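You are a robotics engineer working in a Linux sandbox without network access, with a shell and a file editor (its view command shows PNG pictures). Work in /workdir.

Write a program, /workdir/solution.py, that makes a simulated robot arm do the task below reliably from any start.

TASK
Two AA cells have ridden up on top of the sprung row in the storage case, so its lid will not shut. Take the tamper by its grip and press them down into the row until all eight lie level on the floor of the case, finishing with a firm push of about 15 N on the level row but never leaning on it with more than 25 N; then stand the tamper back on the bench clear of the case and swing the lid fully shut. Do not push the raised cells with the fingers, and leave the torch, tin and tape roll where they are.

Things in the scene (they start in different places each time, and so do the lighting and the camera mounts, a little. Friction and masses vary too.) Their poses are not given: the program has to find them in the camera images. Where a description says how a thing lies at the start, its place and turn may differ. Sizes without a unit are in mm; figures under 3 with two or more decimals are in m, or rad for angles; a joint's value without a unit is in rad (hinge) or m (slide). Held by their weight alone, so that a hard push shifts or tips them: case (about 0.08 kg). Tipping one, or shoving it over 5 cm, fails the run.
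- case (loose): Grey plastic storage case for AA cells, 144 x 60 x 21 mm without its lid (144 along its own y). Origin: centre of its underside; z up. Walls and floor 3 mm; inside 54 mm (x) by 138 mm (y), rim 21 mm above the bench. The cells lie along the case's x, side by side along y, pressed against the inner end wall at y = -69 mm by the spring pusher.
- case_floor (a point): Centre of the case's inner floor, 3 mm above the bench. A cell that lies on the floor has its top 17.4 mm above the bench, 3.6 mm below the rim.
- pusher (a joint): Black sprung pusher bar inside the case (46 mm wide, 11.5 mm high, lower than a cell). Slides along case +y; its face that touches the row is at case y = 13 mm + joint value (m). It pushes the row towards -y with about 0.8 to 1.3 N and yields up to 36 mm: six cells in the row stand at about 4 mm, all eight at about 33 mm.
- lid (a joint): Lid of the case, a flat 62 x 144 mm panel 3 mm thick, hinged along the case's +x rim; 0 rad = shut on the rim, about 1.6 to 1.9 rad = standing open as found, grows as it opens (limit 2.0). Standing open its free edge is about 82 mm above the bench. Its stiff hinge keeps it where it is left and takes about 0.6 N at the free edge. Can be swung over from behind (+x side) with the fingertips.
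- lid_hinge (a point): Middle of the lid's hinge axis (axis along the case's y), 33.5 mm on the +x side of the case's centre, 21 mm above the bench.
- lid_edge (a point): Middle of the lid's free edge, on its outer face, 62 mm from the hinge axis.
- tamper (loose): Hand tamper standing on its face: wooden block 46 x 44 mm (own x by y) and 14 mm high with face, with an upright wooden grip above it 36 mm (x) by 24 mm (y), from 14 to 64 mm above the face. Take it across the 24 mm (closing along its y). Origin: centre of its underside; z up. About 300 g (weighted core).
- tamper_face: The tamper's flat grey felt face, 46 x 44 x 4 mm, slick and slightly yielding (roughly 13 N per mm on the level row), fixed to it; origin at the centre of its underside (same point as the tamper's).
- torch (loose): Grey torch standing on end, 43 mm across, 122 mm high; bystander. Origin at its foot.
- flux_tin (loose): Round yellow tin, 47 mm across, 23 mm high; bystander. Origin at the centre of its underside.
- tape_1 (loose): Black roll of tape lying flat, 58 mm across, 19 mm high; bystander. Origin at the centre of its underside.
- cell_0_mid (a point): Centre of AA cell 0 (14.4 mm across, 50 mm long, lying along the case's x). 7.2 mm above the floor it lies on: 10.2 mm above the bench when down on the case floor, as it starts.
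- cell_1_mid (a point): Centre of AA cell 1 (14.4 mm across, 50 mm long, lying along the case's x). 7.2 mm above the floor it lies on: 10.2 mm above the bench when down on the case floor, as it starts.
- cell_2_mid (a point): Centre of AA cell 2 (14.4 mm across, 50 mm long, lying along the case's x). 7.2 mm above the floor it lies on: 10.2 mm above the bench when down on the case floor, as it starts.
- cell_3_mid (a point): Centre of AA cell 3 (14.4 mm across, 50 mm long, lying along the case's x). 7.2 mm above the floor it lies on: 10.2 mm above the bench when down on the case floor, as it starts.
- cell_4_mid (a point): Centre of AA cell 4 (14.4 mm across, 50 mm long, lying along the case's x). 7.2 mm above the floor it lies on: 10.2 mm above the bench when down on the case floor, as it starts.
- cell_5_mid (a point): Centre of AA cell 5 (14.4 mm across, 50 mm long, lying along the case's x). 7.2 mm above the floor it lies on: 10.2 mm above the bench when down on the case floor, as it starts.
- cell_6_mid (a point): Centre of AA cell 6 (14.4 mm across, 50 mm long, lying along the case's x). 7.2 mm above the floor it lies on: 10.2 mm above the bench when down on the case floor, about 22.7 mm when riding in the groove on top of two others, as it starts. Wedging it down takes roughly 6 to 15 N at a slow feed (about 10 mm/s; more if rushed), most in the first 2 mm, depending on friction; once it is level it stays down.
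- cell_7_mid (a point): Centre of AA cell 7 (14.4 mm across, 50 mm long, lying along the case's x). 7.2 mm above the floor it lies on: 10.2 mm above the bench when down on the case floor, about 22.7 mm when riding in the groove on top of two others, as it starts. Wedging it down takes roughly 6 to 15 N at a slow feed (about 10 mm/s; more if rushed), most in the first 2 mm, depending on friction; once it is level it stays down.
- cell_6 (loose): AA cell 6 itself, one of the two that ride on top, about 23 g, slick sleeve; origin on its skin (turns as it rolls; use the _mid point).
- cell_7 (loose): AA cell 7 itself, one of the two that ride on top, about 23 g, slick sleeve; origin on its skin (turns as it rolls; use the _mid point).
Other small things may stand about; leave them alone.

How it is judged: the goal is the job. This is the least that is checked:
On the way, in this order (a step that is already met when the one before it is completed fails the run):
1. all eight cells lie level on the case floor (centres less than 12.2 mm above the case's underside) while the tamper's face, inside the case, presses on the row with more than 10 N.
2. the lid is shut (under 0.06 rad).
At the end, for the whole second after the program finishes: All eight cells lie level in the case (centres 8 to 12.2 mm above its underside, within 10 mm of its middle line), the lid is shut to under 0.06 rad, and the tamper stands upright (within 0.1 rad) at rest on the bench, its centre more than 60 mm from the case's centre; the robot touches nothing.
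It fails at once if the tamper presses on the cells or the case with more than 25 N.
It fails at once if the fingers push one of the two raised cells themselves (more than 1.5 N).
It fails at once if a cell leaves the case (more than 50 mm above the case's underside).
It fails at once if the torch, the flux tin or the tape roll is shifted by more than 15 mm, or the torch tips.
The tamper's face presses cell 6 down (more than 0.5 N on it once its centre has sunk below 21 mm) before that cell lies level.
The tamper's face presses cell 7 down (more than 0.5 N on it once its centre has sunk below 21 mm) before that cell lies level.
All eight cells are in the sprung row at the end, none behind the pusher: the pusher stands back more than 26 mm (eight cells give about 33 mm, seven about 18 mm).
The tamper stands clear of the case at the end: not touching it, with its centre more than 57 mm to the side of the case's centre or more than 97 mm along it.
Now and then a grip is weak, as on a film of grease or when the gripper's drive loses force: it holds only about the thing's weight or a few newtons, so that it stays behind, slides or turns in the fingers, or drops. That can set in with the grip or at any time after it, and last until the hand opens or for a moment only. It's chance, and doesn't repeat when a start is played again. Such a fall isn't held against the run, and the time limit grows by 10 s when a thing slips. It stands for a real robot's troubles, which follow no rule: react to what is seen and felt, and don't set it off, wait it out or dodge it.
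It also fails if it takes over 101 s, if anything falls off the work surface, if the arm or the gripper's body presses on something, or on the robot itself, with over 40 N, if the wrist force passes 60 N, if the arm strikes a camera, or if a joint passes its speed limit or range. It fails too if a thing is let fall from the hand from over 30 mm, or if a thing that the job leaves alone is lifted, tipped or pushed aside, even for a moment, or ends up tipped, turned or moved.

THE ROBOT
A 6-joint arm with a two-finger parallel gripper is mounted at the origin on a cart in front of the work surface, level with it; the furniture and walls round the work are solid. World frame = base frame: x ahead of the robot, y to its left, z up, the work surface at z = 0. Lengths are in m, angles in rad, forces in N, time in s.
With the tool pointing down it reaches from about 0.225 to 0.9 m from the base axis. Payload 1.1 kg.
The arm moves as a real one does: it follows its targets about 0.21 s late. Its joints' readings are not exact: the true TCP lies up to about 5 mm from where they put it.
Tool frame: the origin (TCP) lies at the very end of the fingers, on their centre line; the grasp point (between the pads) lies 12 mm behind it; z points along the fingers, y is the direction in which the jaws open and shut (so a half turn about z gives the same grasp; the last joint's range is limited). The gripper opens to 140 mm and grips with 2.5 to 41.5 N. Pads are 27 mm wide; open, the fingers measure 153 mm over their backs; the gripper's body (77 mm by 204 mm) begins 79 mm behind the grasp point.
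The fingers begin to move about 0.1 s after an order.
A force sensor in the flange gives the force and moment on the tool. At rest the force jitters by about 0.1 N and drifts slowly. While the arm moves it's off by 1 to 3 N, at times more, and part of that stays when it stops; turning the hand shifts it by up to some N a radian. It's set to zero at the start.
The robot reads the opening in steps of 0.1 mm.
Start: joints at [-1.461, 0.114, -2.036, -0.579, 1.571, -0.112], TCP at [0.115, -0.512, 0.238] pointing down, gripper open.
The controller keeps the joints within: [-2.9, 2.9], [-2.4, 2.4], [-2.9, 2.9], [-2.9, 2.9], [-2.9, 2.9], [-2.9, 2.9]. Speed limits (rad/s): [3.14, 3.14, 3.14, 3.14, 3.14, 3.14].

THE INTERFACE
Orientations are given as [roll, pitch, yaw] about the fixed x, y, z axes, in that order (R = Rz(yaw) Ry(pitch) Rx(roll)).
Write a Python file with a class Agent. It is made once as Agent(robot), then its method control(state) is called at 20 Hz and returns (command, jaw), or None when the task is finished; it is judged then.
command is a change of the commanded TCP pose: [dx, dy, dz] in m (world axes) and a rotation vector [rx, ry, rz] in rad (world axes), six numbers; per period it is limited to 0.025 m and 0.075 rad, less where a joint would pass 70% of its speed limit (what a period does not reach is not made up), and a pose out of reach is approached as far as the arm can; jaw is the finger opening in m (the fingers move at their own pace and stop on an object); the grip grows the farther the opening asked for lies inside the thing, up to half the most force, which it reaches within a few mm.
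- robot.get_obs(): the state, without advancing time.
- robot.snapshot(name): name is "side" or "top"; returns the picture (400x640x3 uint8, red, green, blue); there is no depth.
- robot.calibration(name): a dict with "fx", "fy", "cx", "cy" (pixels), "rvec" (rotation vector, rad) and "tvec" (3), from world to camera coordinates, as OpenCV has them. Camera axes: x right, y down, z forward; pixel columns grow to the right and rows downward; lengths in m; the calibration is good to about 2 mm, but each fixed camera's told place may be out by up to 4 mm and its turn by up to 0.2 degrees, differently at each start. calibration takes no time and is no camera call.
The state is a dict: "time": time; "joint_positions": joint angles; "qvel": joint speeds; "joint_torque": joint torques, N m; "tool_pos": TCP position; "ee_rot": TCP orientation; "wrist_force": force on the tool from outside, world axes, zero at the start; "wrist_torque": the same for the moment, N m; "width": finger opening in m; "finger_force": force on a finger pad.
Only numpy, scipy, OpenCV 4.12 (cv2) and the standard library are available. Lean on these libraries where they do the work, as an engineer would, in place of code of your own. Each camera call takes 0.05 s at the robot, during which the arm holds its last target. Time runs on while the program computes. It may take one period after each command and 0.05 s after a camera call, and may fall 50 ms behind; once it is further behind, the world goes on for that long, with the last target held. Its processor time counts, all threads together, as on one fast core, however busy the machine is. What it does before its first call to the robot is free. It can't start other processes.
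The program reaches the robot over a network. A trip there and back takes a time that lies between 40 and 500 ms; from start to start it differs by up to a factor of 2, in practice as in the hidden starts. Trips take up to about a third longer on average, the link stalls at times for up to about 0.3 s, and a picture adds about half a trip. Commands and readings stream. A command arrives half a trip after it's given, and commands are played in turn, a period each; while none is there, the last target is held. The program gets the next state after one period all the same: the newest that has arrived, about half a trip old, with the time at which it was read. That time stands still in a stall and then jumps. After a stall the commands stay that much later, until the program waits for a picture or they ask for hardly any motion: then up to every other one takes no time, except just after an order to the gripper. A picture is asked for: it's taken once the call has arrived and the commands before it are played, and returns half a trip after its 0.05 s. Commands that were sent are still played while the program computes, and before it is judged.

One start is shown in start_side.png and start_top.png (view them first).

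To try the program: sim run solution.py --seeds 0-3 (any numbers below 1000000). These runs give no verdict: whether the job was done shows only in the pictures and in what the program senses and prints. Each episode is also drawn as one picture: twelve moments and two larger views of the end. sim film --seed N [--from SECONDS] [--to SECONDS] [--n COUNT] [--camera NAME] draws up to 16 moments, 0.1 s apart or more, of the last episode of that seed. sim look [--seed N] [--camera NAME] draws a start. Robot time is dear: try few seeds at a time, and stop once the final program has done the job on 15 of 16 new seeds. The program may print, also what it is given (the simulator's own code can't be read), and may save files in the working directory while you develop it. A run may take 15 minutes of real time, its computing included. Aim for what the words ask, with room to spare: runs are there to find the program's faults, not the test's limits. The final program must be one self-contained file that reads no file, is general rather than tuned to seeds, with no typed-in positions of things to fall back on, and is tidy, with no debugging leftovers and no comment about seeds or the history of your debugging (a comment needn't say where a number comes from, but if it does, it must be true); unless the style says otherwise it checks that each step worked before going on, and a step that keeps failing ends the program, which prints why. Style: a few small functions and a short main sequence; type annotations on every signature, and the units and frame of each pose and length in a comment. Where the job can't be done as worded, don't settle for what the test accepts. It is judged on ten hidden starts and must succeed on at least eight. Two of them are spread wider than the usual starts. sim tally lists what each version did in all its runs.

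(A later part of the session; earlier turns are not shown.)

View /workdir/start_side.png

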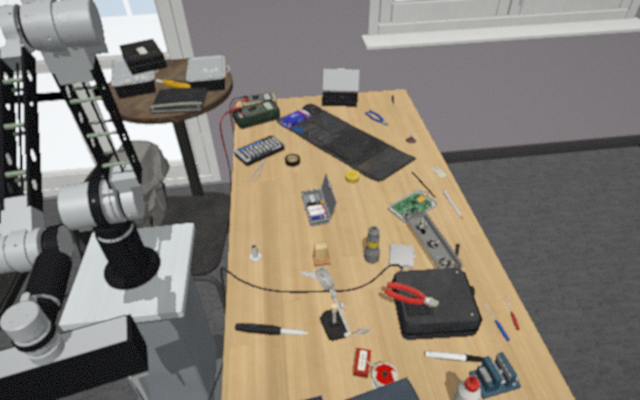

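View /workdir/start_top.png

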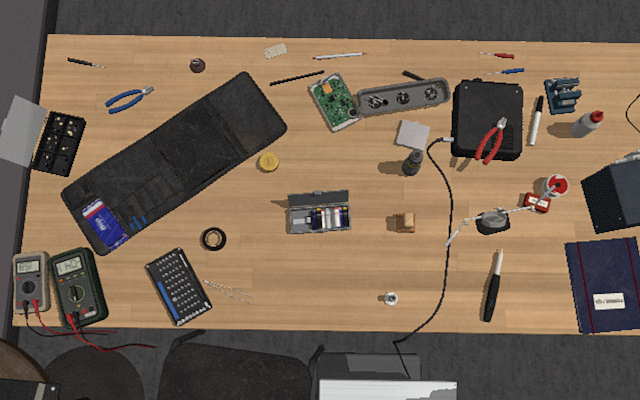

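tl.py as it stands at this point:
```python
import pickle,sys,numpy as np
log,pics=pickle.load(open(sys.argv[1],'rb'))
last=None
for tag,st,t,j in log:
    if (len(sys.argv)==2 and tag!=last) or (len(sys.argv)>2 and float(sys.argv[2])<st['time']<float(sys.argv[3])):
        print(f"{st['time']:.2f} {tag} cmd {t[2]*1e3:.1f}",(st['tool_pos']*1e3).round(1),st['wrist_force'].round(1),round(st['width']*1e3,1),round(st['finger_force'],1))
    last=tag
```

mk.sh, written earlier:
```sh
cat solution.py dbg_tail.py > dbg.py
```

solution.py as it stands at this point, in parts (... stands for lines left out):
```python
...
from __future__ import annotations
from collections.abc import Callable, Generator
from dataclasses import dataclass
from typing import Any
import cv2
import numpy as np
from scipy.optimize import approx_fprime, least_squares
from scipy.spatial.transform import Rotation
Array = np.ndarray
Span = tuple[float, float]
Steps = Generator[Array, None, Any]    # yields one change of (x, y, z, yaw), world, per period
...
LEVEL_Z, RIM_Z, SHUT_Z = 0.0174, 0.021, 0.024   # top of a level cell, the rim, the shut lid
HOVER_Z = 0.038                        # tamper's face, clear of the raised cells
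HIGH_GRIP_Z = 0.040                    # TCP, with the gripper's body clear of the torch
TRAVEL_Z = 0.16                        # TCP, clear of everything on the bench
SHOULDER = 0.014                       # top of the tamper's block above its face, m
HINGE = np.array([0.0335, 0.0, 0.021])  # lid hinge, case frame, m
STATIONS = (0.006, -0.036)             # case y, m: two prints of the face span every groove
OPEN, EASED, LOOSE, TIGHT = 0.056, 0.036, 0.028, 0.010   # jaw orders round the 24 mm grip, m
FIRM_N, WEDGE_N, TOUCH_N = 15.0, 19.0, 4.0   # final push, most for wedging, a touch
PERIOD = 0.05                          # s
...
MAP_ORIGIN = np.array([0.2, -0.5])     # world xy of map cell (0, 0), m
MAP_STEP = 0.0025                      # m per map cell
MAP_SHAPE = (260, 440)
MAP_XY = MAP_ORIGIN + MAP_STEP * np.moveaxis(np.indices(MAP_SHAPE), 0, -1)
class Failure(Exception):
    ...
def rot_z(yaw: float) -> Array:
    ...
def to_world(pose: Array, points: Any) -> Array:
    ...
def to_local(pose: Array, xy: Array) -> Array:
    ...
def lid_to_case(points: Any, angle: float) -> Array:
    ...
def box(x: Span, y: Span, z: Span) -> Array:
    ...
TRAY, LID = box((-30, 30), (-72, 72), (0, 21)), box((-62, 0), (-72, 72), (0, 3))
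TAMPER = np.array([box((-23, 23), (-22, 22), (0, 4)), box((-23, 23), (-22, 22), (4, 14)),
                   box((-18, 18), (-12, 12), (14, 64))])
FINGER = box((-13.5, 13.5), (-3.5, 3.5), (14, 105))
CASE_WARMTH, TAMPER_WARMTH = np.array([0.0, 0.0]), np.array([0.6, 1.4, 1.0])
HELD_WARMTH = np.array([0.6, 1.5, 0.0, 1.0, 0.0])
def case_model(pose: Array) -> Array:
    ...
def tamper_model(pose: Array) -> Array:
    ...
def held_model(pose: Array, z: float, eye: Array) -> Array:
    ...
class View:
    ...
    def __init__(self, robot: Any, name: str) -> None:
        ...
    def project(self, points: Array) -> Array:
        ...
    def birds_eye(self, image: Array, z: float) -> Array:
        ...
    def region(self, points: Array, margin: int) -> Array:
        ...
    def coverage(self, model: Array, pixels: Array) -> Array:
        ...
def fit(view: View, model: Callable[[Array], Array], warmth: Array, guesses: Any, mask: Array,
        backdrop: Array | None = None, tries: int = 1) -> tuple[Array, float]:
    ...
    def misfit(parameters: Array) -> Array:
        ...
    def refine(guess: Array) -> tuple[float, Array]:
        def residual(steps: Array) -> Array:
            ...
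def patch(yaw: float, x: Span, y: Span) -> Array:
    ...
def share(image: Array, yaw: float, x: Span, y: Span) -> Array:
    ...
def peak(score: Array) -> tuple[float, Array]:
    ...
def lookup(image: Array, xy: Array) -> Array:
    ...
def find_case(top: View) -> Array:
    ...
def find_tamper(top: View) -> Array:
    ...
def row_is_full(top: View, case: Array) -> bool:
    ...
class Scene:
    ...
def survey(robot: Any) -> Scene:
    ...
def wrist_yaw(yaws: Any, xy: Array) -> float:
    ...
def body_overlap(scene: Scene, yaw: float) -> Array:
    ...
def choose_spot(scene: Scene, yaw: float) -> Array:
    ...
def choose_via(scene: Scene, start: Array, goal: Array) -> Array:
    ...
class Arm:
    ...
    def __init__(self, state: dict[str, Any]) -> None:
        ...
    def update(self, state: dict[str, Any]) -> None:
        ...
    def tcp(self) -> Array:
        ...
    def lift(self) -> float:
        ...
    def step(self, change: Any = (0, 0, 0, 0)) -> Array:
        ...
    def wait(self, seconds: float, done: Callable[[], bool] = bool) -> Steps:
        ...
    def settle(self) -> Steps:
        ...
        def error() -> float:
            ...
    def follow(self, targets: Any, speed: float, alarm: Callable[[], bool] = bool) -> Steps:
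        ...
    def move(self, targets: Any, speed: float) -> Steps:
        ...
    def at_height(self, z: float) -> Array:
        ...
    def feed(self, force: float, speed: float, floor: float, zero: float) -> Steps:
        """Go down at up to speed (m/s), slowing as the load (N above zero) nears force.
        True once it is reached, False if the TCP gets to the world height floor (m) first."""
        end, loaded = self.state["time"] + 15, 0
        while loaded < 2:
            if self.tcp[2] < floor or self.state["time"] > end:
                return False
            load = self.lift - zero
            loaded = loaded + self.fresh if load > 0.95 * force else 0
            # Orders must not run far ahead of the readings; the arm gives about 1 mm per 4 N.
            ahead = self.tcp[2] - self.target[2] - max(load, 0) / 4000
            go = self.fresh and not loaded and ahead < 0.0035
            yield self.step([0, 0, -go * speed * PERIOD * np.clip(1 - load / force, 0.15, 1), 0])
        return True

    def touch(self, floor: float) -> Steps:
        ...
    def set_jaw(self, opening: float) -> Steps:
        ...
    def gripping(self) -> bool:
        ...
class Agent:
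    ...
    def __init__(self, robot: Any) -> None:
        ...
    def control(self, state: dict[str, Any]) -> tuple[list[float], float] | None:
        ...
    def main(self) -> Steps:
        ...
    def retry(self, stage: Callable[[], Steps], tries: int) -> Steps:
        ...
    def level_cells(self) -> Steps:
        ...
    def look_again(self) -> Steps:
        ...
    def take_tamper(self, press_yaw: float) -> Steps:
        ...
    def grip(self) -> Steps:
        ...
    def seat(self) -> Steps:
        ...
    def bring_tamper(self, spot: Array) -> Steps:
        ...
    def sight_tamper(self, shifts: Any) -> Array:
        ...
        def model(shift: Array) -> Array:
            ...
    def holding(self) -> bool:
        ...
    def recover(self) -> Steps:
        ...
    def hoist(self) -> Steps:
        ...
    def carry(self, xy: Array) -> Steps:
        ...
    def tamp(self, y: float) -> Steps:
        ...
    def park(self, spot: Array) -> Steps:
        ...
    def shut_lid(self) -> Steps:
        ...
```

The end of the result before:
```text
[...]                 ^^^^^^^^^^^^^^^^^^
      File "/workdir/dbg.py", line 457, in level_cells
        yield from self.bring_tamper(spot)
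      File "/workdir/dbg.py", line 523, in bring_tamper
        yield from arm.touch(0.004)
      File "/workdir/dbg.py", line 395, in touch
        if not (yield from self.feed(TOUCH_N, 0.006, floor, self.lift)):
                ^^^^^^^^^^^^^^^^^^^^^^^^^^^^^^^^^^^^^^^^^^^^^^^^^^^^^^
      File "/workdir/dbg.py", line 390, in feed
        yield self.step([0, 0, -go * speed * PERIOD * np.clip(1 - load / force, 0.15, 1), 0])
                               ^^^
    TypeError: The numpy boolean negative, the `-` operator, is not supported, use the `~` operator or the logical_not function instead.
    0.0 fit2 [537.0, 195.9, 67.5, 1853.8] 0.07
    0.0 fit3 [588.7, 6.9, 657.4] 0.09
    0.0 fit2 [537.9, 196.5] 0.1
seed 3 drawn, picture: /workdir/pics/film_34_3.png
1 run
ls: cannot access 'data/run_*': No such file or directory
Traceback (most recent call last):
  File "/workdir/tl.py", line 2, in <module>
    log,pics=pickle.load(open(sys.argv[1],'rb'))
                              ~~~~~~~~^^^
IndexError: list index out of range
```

```bash
cd /workdir; python - <<'E'
s=open('solution.py').read()
s=s.replace('''            go = self.fresh and not loaded and ahead < 0.0035
            yield self.step([0, 0, -go * speed * PERIOD * np.clip(1 - load / force, 0.15, 1), 0])''','''            go = self.fresh and not loaded and ahead < 0.0035
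            rate = speed * np.clip(1 - load / force, 0.15, 1) if go else 0.0
            yield self.step([0, 0, -rate * PERIOD, 0])''')
open('solution.py','w').write(s)
E
sh mk.sh; sim run dbg.py --seeds 3; python tl.py $(ls -t data/run_*|head -1)
```

```text
seed 3: ran (69.99 s, 0.91 s of it while the program computed)
  peaks (forces smoothed over 0.04 s; joint_speed as a share of its limit): {'wrist_N': 16.95, 'joint_speed': 0.56}
  printed:
    0.0 fit2 [537.0, 195.9, 67.5, 1853.8] 0.07
    0.0 fit3 [588.7, 6.9, 657.4] 0.09
    0.0 fit2 [537.9, 196.5] 0.1
    17.3 fit5 [1.8, -0.3] 0.17
    18.9 fit5 [0.2, 0.5] 0.18
    21.7 fit5 [0.5, -0.8] 0.11
    Pushed with 14.7 N, -0.7 mm from the level row
    33.0 fit5 [0.3, 0.0] 0.11
    34.8 fit5 [-0.5, -0.8] 0.08
    Pushed with 14.5 N, -0.6 mm from the level row
    46.5 fit5 [-0.2, -0.2] 0.09
    49.0 fit5 [-0.3, -0.4] 0.17
    56.3 fit2 [537.0, 196.0, 66.9, 1853.0] 0.07
    56.3 fit3 [453.2, 159.4, 1642.9] 0.06
    56.3 fit2 [538.7, 211.2] 0.03
    Lid pressed -0.7 mm from its shut height
    Done: cells level, tamper parked, lid shut
    bench_z -1.3 offset [-2.8 -0.2]
seed 3 drawn, picture: /workdir/pics/film_35_3.png
1 run
0.00 level_cells/take_tamper/follow cmd 237.6 [ 115.4 -511.4  237.7] [0. 0. 0.] 139.7 0.0
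3.86 level_cells/take_tamper/settle/wait cmd 80.0 [589.5   5.  148.6] [ 0.  -1.5 -0.1] 56.0 0.0
4.68 level_cells/take_tamper/move/follow cmd 79.2 [589.1   6.1  81.5] [-0. -2. -0.] 56.0 0.0
5.20 level_cells/take_tamper/move/settle/wait cmd 40.0 [589.3   6.1  72.9] [ 0.1 -2.1 -0.1] 56.0 0.0
5.78 level_cells/take_tamper/set_jaw/wait cmd 40.0 [589.    6.1  41.6] [ 1.1 -2.1 -0.2] 56.0 0.0
6.83 level_cells/bring_tamper/follow cmd 40.4 [588.8   6.2  40.8] [ 0.3 -2.1  1.3] 23.9 20.7
7.18 level_cells/bring_tamper/move/follow cmd 49.0 [588.8   6.2  40.8] [ 0.5 -2.   1.2] 23.9 20.7
9.09 level_cells/bring_tamper/move/settle/wait cmd 49.0 [462.2 137.1  50.2] [ 0.3 -0.4 -3.8] 23.9 20.7
9.58 level_cells/bring_tamper/touch/feed cmd 48.7 [465.  160.9  49.7] [ 0.2 -0.8 -3.6] 23.9 20.7
11.68 level_cells/bring_tamper/touch/wait cmd 37.9 [465.9 162.   41.1] [-1.4 -0.8  4.1] 23.9 20.7
11.98 level_cells/bring_tamper/set_jaw/wait cmd 37.9 [467.1 162.2  41. ] [-1.8 -0.6 10.8] 23.9 20.7
12.44 level_cells/bring_tamper/move/follow cmd 37.3 [465.9 161.9  39. ] [ 0.1 -0.6 -0.3] 27.9 0.0
12.88 level_cells/bring_tamper/move/settle/wait cmd 21.0 [465.2 161.7  36.2] [ 0.2 -0.  -0.4] 27.9 0.1
13.41 level_cells/bring_tamper/seat/set_jaw/wait cmd 21.0 [464.9 161.7  22. ] [ 0.2 -0.6 -0.6] 27.9 0.1
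13.54 level_cells/bring_tamper/seat/touch/feed cmd 20.7 [464.9 161.7  21.8] [-0.  -0.3 -0.7] 27.9 0.0
15.93 level_cells/bring_tamper/seat/touch/wait cmd 9.3 [465.8 161.9  12.7] [-1.4 -1.2  8.6] 28.1 4.1
16.26 level_cells/bring_tamper/seat/set_jaw/wait cmd 9.3 [467.1 162.2  12.7] [-2.8 -1.4 16. ] 28.1 7.9
17.29 level_cells/tamp/hoist/move/follow cmd 9.7 [467.8 162.4  12.8] [-2.7 -1.3 15.6] 23.9 25.4
18.43 level_cells/tamp/hoist/move/settle/wait cmd 50.7 [463.9 161.6  31.7] [-0.2 -0.6 -4.3] 23.9 23.1
18.94 level_cells/tamp/carry/follow cmd 50.7 [464.9 161.7  50.7] [ 0.4 -0.3 -3.9] 23.9 23.1
21.32 level_cells/tamp/carry/settle/wait cmd 50.7 [528.1 197.6  51.4] [ 0.1 -0.3 -3.9] 23.9 23.1
21.72 level_cells/tamp/feed cmd 50.5 [534.4 201.2  51.4] [-0.  -0.7 -3.3] 23.9 23.1
31.07 level_cells/tamp/wait cmd 25.7 [537.5 202.3  29.4] [-1.1 -0.3 11.1] 23.9 24.0
31.90 level_cells/tamp/hoist/move/follow cmd 26.2 [537.6 202.3  29.4] [-1.4 -0.2 11.5] 23.9 24.1
32.47 level_cells/tamp/hoist/move/settle/wait cmd 50.7 [533.6 201.2  31.2] [-0.5 -0.7 -4.4] 23.9 23.0
32.98 level_cells/tamp/carry/follow cmd 50.7 [534.5 201.4  50.6] [ 0.4 -0.6 -4. ] 23.9 23.1
34.37 level_cells/tamp/carry/settle/wait cmd 50.7 [536.9 171.9  51.5] [-0.  -0.2 -3.8] 23.9 23.1
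34.84 level_cells/tamp/feed cmd 50.5 [537.7 160.   51.5] [ 0.6 -0.1 -3.6] 23.9 23.1
44.59 level_cells/tamp/wait cmd 25.8 [540.2 160.1  29.4] [-1.7 -0.3 10.8] 23.9 24.0
45.42 level_cells/park/hoist/move/follow cmd 26.4 [540.4 160.2  29.5] [-1.9 -0.3 10.9] 23.9 24.1
45.91 level_cells/park/hoist/move/settle/wait cmd 50.7 [537.2 159.4  30.4] [-0.5 -0.5 -4.3] 23.9 23.0
46.46 level_cells/park/carry/follow cmd 50.7 [537.3 159.5  50.7] [ 0.5 -0.4 -3.8] 23.9 23.1
48.62 level_cells/park/carry/settle/wait cmd 50.7 [473.5 161.5  51.5] [-0.1 -0.5 -3.4] 23.9 23.1
49.00 level_cells/park/follow cmd 50.6 [465.8 161.7  51.5] [ 0.7 -0.7 -3.7] 23.9 23.1
50.68 level_cells/park/settle/wait cmd 17.7 [465.  161.7  25.4] [ 0.5 -0.  -3.6] 23.9 23.1
51.09 level_cells/park/feed cmd 17.5 [465.1 161.7  18.9] [ 0.2 -0.4 -3.2] 23.9 23.1
52.84 level_cells/look_again/set_jaw/wait cmd 10.0 [465.7 161.9  12.8] [-1.  -1.   3.9] 23.9 23.6
53.54 level_cells/look_again/follow cmd 11.4 [467.9 162.3  13. ] [ 1.5 -0.1  7. ] 56.0 4.5
54.34 level_cells/look_again/move/follow cmd 160.1 [465.2 161.8  88.2] [ 0.5  0.6 -0.5] 56.0 0.0
55.67 level_cells/look_again/move/settle/wait cmd 200.0 [ 514.8 -138.5  191.9] [ 1.4 -2.1 -0.6] 56.0 0.0
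56.29 shut_lid/move/follow cmd 199.9 [ 526.4 -221.9  200.7] [ 0.4 -1.9 -1.4] 56.0 0.0
58.84 shut_lid/move/settle/wait cmd 158.7 [600.8 139.2 166.6] [ 0.1  0.6 -1.4] 0.4 0.0
59.59 shut_lid/move/follow cmd 158.1 [615.8 214.8 159.7] [ 0.  -1.2 -0.1] 0.4 0.0
60.53 shut_lid/move/settle/wait cmd 67.7 [615.7 215.6 100.7] [ 0.3 -0.4  0.5] 0.4 0.0
61.09 shut_lid/follow cmd 67.7 [616.  215.7  69.5] [ 0.2 -0.5  0.6] 0.4 0.0
64.09 shut_lid/settle/wait cmd 30.3 [531.5 210.   38.2] [ 0.6 -0.5  0.1] 0.4 0.3
64.53 shut_lid/touch/feed cmd 30.0 [529.3 209.8  31.6] [-0.2 -0.6  0.4] 0.4 0.2
66.64 shut_lid/touch/wait cmd 18.7 [529.8 210.1  22.2] [-2.8 -1.4  8.2] 0.4 4.0
66.94 shut_lid/move/follow cmd 19.4 [530.6 210.4  22. ] [-4.1 -1.7 13.4] 0.4 6.9
67.78 shut_lid/move/settle/wait cmd 100.0 [529.7 210.2  58.7] [ 0.4 -0.2 -0.5] 0.4 0.0
68.54  cmd 100.0 [528.9 209.9  99.8] [-0.  -0.3 -0.8] 0.4 0.0
```

View /workdir/pics/film_35_3.png

```bash
cd /workdir; python tl.py data/run_537.pkl 34.8 45.5 | awk 'NR%4==0';python tl.py data/run_537.pkl 5.7 7 | awk 'NR%2==0'; cat > pp.py <<'E'
import pickle,sys,numpy as np,cv2
rows=[]
for f in sys.argv[1:]:
  log,pics=pickle.load(open(f,'rb'));out=[]
  for t,n,rgb,M,mod,p in pics:
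    q=mod@M[:,:3].T+M[:,3];q=q[...,:2]/q[...,2:];c=q[0].reshape(-1,2).mean(0).round().astype(int);N=40 if n==2 else 20;k=160//(2*N)
    im=cv2.resize(rgb[c[1]-N:c[1]+N,c[0]-N:c[0]+N,::-1],None,fx=k,fy=k,interpolation=cv2.INTER_CUBIC)
    if n>2: cv2.polylines(im,list((((q[1]-c+N+.5)*k-.5)*16).round().astype(np.int32)),True,(0,255,0),1,cv2.LINE_AA,4)
    cv2.putText(im,f'{t:.0f}',(2,12),0,.4,(255,255,255));out.append(im)
  while len(out)%12: out.append(out[0]*0)
  rows+=[np.hstack(out[i:i+12]) for i in range(0,len(out),12)]
cv2.imwrite('z.png',np.vstack(rows))
E
python pp.py data/run_537.pkl
```

View /workdir/z.png

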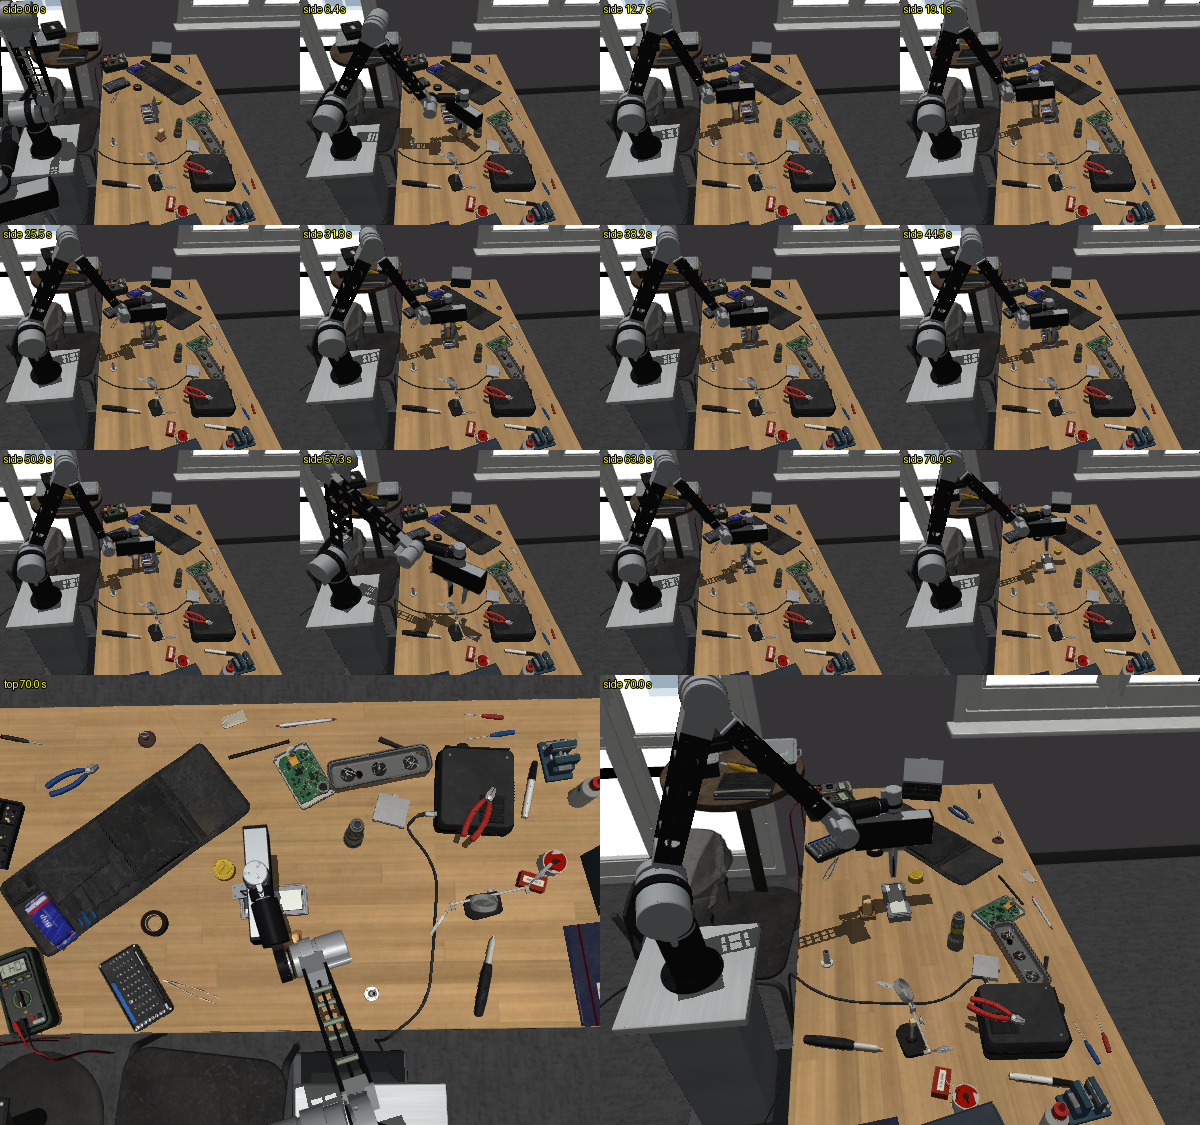

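```text
Traceback (most recent call last):
  File "/workdir/tl.py", line 2, in <module>
    log,pics=pickle.load(open(sys.argv[1],'rb'))
                         ~~~~^^^^^^^^^^^^^^^^^^
FileNotFoundError: [Errno 2] No such file or directory: 'data/run_537.pkl'
Traceback (most recent call last):
  File "/workdir/tl.py", line 2, in <module>
    log,pics=pickle.load(open(sys.argv[1],'rb'))
                         ~~~~^^^^^^^^^^^^^^^^^^
FileNotFoundError: [Errno 2] No such file or directory: 'data/run_537.pkl'
Traceback (most recent call last):
  File "/workdir/pp.py", line 4, in <module>
    log,pics=pickle.load(open(f,'rb'));out=[]
                         ~~~~^^^^^^^^
FileNotFoundError: [Errno 2] No such file or directory: 'data/run_537.pkl'
```

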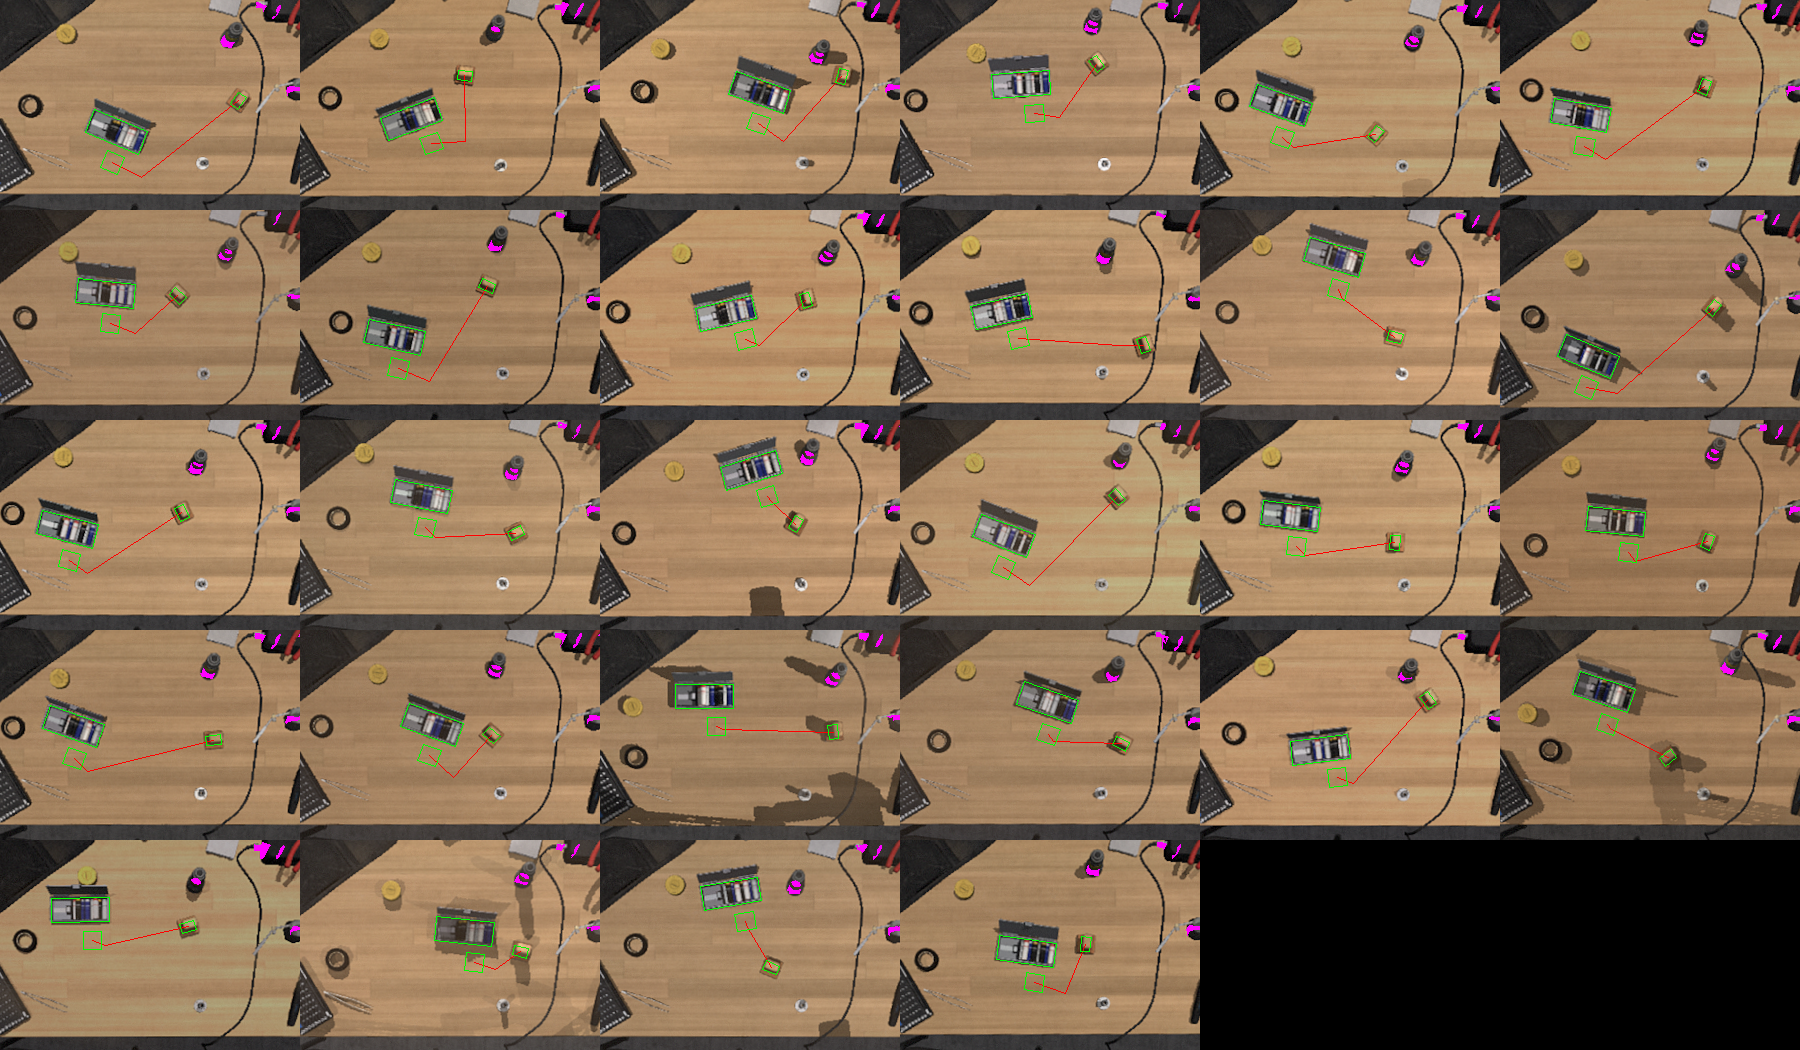

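```bash
cd /workdir; F=$(ls -t data/run_*|head -1); python tl.py $F 34.8 45.5 | awk 'NR%4==0';python tl.py $F 5.7 7 | awk 'NR%2==0'; python tl.py $F 52.6 54 | awk 'NR%2==0'; python pp.py $F; python - $F <<'E'
import pickle,sys,cv2,numpy as np
log,p=pickle.load(open(sys.argv[1],'rb'))
cv2.imwrite('z.png',np.vstack([cv2.imread('z.png'),np.hstack([p[-3][2],p[-1][2],cv2.resize(p[-3][2][180:230,270:350],(640,400),interpolation=cv2.INTER_CUBIC)])[...,::-1]]))
E
```

View /workdir/z.png

```text
35.30 level_cells/tamp/feed cmd 49.9 [537.7 159.6  51.4] [ 0.2 -0.2 -3.8] 23.9 23.1
35.51 level_cells/tamp/feed cmd 49.1 [537.7 159.6  51.5] [ 0.1 -0.2 -3.8] 23.9 23.1
35.72 level_cells/tamp/feed cmd 48.3 [538.  159.6  51.6] [ 0.6 -0.4 -3.4] 23.9 23.1
35.90 level_cells/tamp/feed cmd 47.5 [537.8 159.6  50.4] [ 0.5 -0.2 -3.8] 23.9 23.1
36.11 level_cells/tamp/feed cmd 46.7 [537.7 159.6  49.3] [ 0.4 -0.3 -3.8] 23.9 23.1
36.32 level_cells/tamp/feed cmd 45.9 [537.7 159.6  48.5] [ 0.  -0.3 -3.8] 23.9 23.1
36.51 level_cells/tamp/feed cmd 45.1 [537.7 159.6  47.7] [-0.2 -0.  -3.6] 23.9 23.1
36.72 level_cells/tamp/feed cmd 44.3 [537.7 159.6  46.8] [ 0.  -0.2 -3.5] 23.9 23.1
36.92 level_cells/tamp/feed cmd 43.5 [537.7 159.6  46. ] [-0.2 -0.5 -3.5] 23.9 23.1
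36.95 level_cells/tamp/feed cmd 43.3 [537.7 159.6  45.9] [ 0.2 -0.4 -3.6] 23.9 23.1
37.32 level_cells/tamp/feed cmd 42.5 [537.7 159.6  44.6] [ 0.6 -0.  -2.9] 23.9 23.1
37.51 level_cells/tamp/feed cmd 41.8 [537.7 159.6  44.2] [ 0.6 -0.3 -3.1] 23.9 23.1
37.72 level_cells/tamp/feed cmd 41.0 [537.7 159.6  43.5] [ 0.4 -0.7 -3.2] 23.9 23.1
37.92 level_cells/tamp/feed cmd 40.2 [537.7 159.6  42.7] [ 0.2 -0.3 -3.5] 23.9 23.1
38.10 level_cells/tamp/feed cmd 39.4 [537.8 159.6  42.1] [-0.4 -0.3 -2.4] 23.9 23.1
38.30 level_cells/tamp/feed cmd 38.8 [538.2 159.7  41.8] [-0.3 -1.   1. ] 23.9 23.3
38.52 level_cells/tamp/feed cmd 38.2 [538.6 159.9  41.4] [-0.5 -0.3  4.6] 23.9 23.5
38.72 level_cells/tamp/feed cmd 37.8 [538.3 159.8  40.3] [0.6 0.2 2.2] 23.9 23.4
38.91 level_cells/tamp/feed cmd 37.1 [537.3 159.6  38.6] [-0.2 -0.3 -0.4] 23.9 23.2
39.12 level_cells/tamp/feed cmd 36.4 [537.2 159.5  38.1] [ 0.   0.1 -0.6] 23.9 23.2
39.32 level_cells/tamp/feed cmd 35.8 [537.4 159.5  37.8] [ 0.2 -0.  -0.8] 23.9 23.2
39.51 level_cells/tamp/feed cmd 35.3 [537.5 159.6  37.2] [ 0.4  0.3 -0.8] 23.9 23.2
39.71 level_cells/tamp/feed cmd 34.8 [537.6 159.6  36.6] [-0.1 -0.2 -0.9] 23.9 23.2
39.92 level_cells/tamp/feed cmd 34.3 [537.6 159.6  36.1] [-0.1 -0.3 -1. ] 23.9 23.2
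40.11 level_cells/tamp/feed cmd 33.8 [537.7 159.6  35.6] [ 0.2 -0.3 -1.3] 23.9 23.2
40.32 level_cells/tamp/feed cmd 33.3 [537.7 159.6  35.1] [-0.2 -0.  -1.8] 23.9 23.1
40.51 level_cells/tamp/feed cmd 32.7 [537.6 159.6  34.6] [ 0.  -0.8 -1.9] 23.9 23.1
40.72 level_cells/tamp/feed cmd 32.2 [537.6 159.6  34. ] [-0.2 -0.5 -2.2] 23.9 23.1
40.88 level_cells/tamp/feed cmd 31.6 [537.6 159.6  33.6] [-0.3 -0.3 -2. ] 23.9 23.1
41.10 level_cells/tamp/feed cmd 31.1 [537.6 159.6  33. ] [-0.2 -0.5 -2.3] 23.9 23.1
41.31 level_cells/tamp/feed cmd 30.5 [537.6 159.6  32.5] [ 0.1 -0.5 -2.7] 23.9 23.1
41.52 level_cells/tamp/feed cmd 30.0 [537.6 159.6  31.9] [ 0.  -0.5 -3.1] 23.9 23.1
41.69 level_cells/tamp/feed cmd 29.4 [537.6 159.6  31.4] [-0.2 -0.5 -3.1] 23.9 23.1
41.88 level_cells/tamp/feed cmd 28.8 [537.6 159.6  30.9] [-0.1 -0.6 -3. ] 23.9 23.1
42.11 level_cells/tamp/feed cmd 28.2 [537.6 159.6  30.2] [-0.1 -0.7 -3.4] 23.9 23.1
42.32 level_cells/tamp/feed cmd 27.7 [537.8 159.6  29.8] [ 0.  -0.5 -2.4] 23.9 23.2
42.48 level_cells/tamp/feed cmd 27.2 [538.1 159.6  29.7] [-0.2 -0.5  0.1] 23.9 23.3
42.71 level_cells/tamp/feed cmd 26.8 [538.5 159.8  29.6] [-0.9 -0.4  4.8] 23.9 23.6
42.92 level_cells/tamp/feed cmd 26.6 [538.9 159.9  29.5] [-1.1 -0.4  6.5] 23.9 23.7
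43.11 level_cells/tamp/feed cmd 26.5 [539.3 159.9  29.5] [-1.1 -0.6  7.5] 23.9 23.8
43.31 level_cells/tamp/feed cmd 26.3 [539.6 160.   29.5] [-1.5 -0.3  8.9] 23.9 23.9
43.52 level_cells/tamp/feed cmd 26.3 [539.7 160.   29.5] [-1.5 -0.5  9.2] 23.9 23.9
43.72 level_cells/tamp/feed cmd 26.2 [539.8 160.1  29.5] [-1.7 -0.4  9.4] 23.9 23.9
43.92 level_cells/tamp/feed cmd 26.1 [539.9 160.1  29.5] [-1.8 -0.3  9.7] 23.9 24.0
44.11 level_cells/tamp/feed cmd 26.0 [540.  160.1  29.5] [-1.5 -0.3 10. ] 23.9 24.0
44.30 level_cells/tamp/feed cmd 25.9 [540.1 160.1  29.5] [-1.6 -0.3 10.3] 23.9 24.0
44.48 level_cells/tamp/feed cmd 25.8 [540.2 160.1  29.5] [-1.9 -0.4 10.7] 23.9 24.0
44.68 level_cells/tamp/wait cmd 25.8 [540.3 160.1  29.5] [-1.8 -0.4 10.7] 23.9 24.0
44.92 level_cells/tamp/wait cmd 25.8 [540.4 160.2  29.5] [-1.9 -0.3 11. ] 23.9 24.0
45.11 level_cells/tamp/wait cmd 25.8 [540.4 160.2  29.4] [-1.8 -0.3 11. ] 23.9 24.0
45.32 level_cells/tamp/wait cmd 25.8 [540.4 160.2  29.4] [-1.8 -0.4 11. ] 23.9 24.0
5.78 level_cells/take_tamper/set_jaw/wait cmd 40.0 [589.    6.1  41.6] [ 1.1 -2.1 -0.2] 56.0 0.0
5.88 level_cells/take_tamper/set_jaw/wait cmd 40.0 [589.    6.1  41.4] [ 0.8 -1.8 -0.4] 56.0 0.0
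5.99 level_cells/take_tamper/set_jaw/wait cmd 40.0 [589.    6.1  41.1] [ 0.6 -1.9 -0.3] 56.0 0.0
6.08 level_cells/take_tamper/set_jaw/wait cmd 40.0 [588.9   6.1  41. ] [ 0.7 -2.  -0.1] 53.6 0.0
6.19 level_cells/take_tamper/set_jaw/wait cmd 40.0 [588.9   6.1  40.9] [ 0.9 -1.7 -0. ] 32.4 0.0
6.29 level_cells/take_tamper/set_jaw/wait cmd 40.0 [588.8   6.2  40.8] [ 0.7 -2.   0.1] 23.9 20.7
6.38 level_cells/take_tamper/set_jaw/wait cmd 40.0 [588.8   6.2  40.8] [ 0.6 -2.1  0.3] 23.9 20.7
6.49 level_cells/take_tamper/set_jaw/wait cmd 40.0 [588.8   6.2  40.8] [ 0.7 -2.2  0.4] 23.9 20.7
6.58 level_cells/take_tamper/set_jaw/wait cmd 40.0 [588.8   6.2  40.8] [ 0.7 -2.1  0.4] 23.9 20.7
6.67 level_cells/take_tamper/set_jaw/wait cmd 40.0 [588.8   6.2  40.8] [ 0.6 -2.2  0.5] 23.9 20.7
6.79 level_cells/take_tamper/set_jaw/wait cmd 40.0 [588.8   6.2  40.8] [ 0.7 -2.   0.5] 23.9 20.7
6.89 level_cells/bring_tamper/follow cmd 41.7 [588.8   6.2  40.8] [ 0.5 -2.2  1.3] 23.9 20.7
6.97 level_cells/bring_tamper/follow cmd 45.5 [588.8   6.2  40.8] [ 0.5 -2.1  1.4] 23.9 20.7
52.65 level_cells/park/feed cmd 10.0 [465.  161.7  12.9] [-0.4 -0.3 -3.3] 23.9 23.1
52.79 level_cells/park/feed cmd 10.0 [465.5 161.8  12.8] [-0.8 -0.9  1.7] 23.9 23.5
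52.88 level_cells/look_again/set_jaw/wait cmd 10.0 [465.8 161.9  12.8] [-1.3 -1.   5.3] 23.9 23.7
52.99 level_cells/look_again/set_jaw/wait cmd 10.0 [466.2 162.   12.8] [-1.9 -1.   9.3] 23.9 24.0
53.09 level_cells/look_again/set_jaw/wait cmd 10.0 [466.6 162.1  12.8] [-2.2 -0.8 10.1] 23.9 24.1
53.19 level_cells/look_again/set_jaw/wait cmd 10.0 [467.3 162.2  12.9] [ 1.4 -0.7  6. ] 31.2 4.2
53.29 level_cells/look_again/set_jaw/wait cmd 10.0 [467.8 162.3  13. ] [ 1.1 -0.3  7.5] 50.0 4.7
53.36 level_cells/look_again/set_jaw/wait cmd 10.0 [467.9 162.3  13. ] [ 1.4 -0.   7.1] 54.4 4.5
53.45 level_cells/look_again/set_jaw/wait cmd 10.0 [467.9 162.4  13.1] [ 1.5 -0.2  7. ] 55.7 4.5
53.59 level_cells/look_again/follow cmd 15.7 [467.9 162.3  13. ] [ 1.4 -0.3  6.8] 56.0 4.4
53.67 level_cells/look_again/follow cmd 31.9 [467.9 162.3  13. ] [ 1.7 -0.1  6.8] 56.0 4.4
53.78 level_cells/look_again/follow cmd 56.3 [467.9 162.3  13.1] [ 1.6 -0.3  6.9] 56.0 4.4
53.88 level_cells/look_again/follow cmd 85.0 [467.7 162.3  13.1] [ 1.1 -0.2  2.6] 56.0 3.3
53.96 level_cells/look_again/follow cmd 113.7 [465.3 161.8  14.1] [ 0.8 -0.2 -1.4] 56.0 0.0
```

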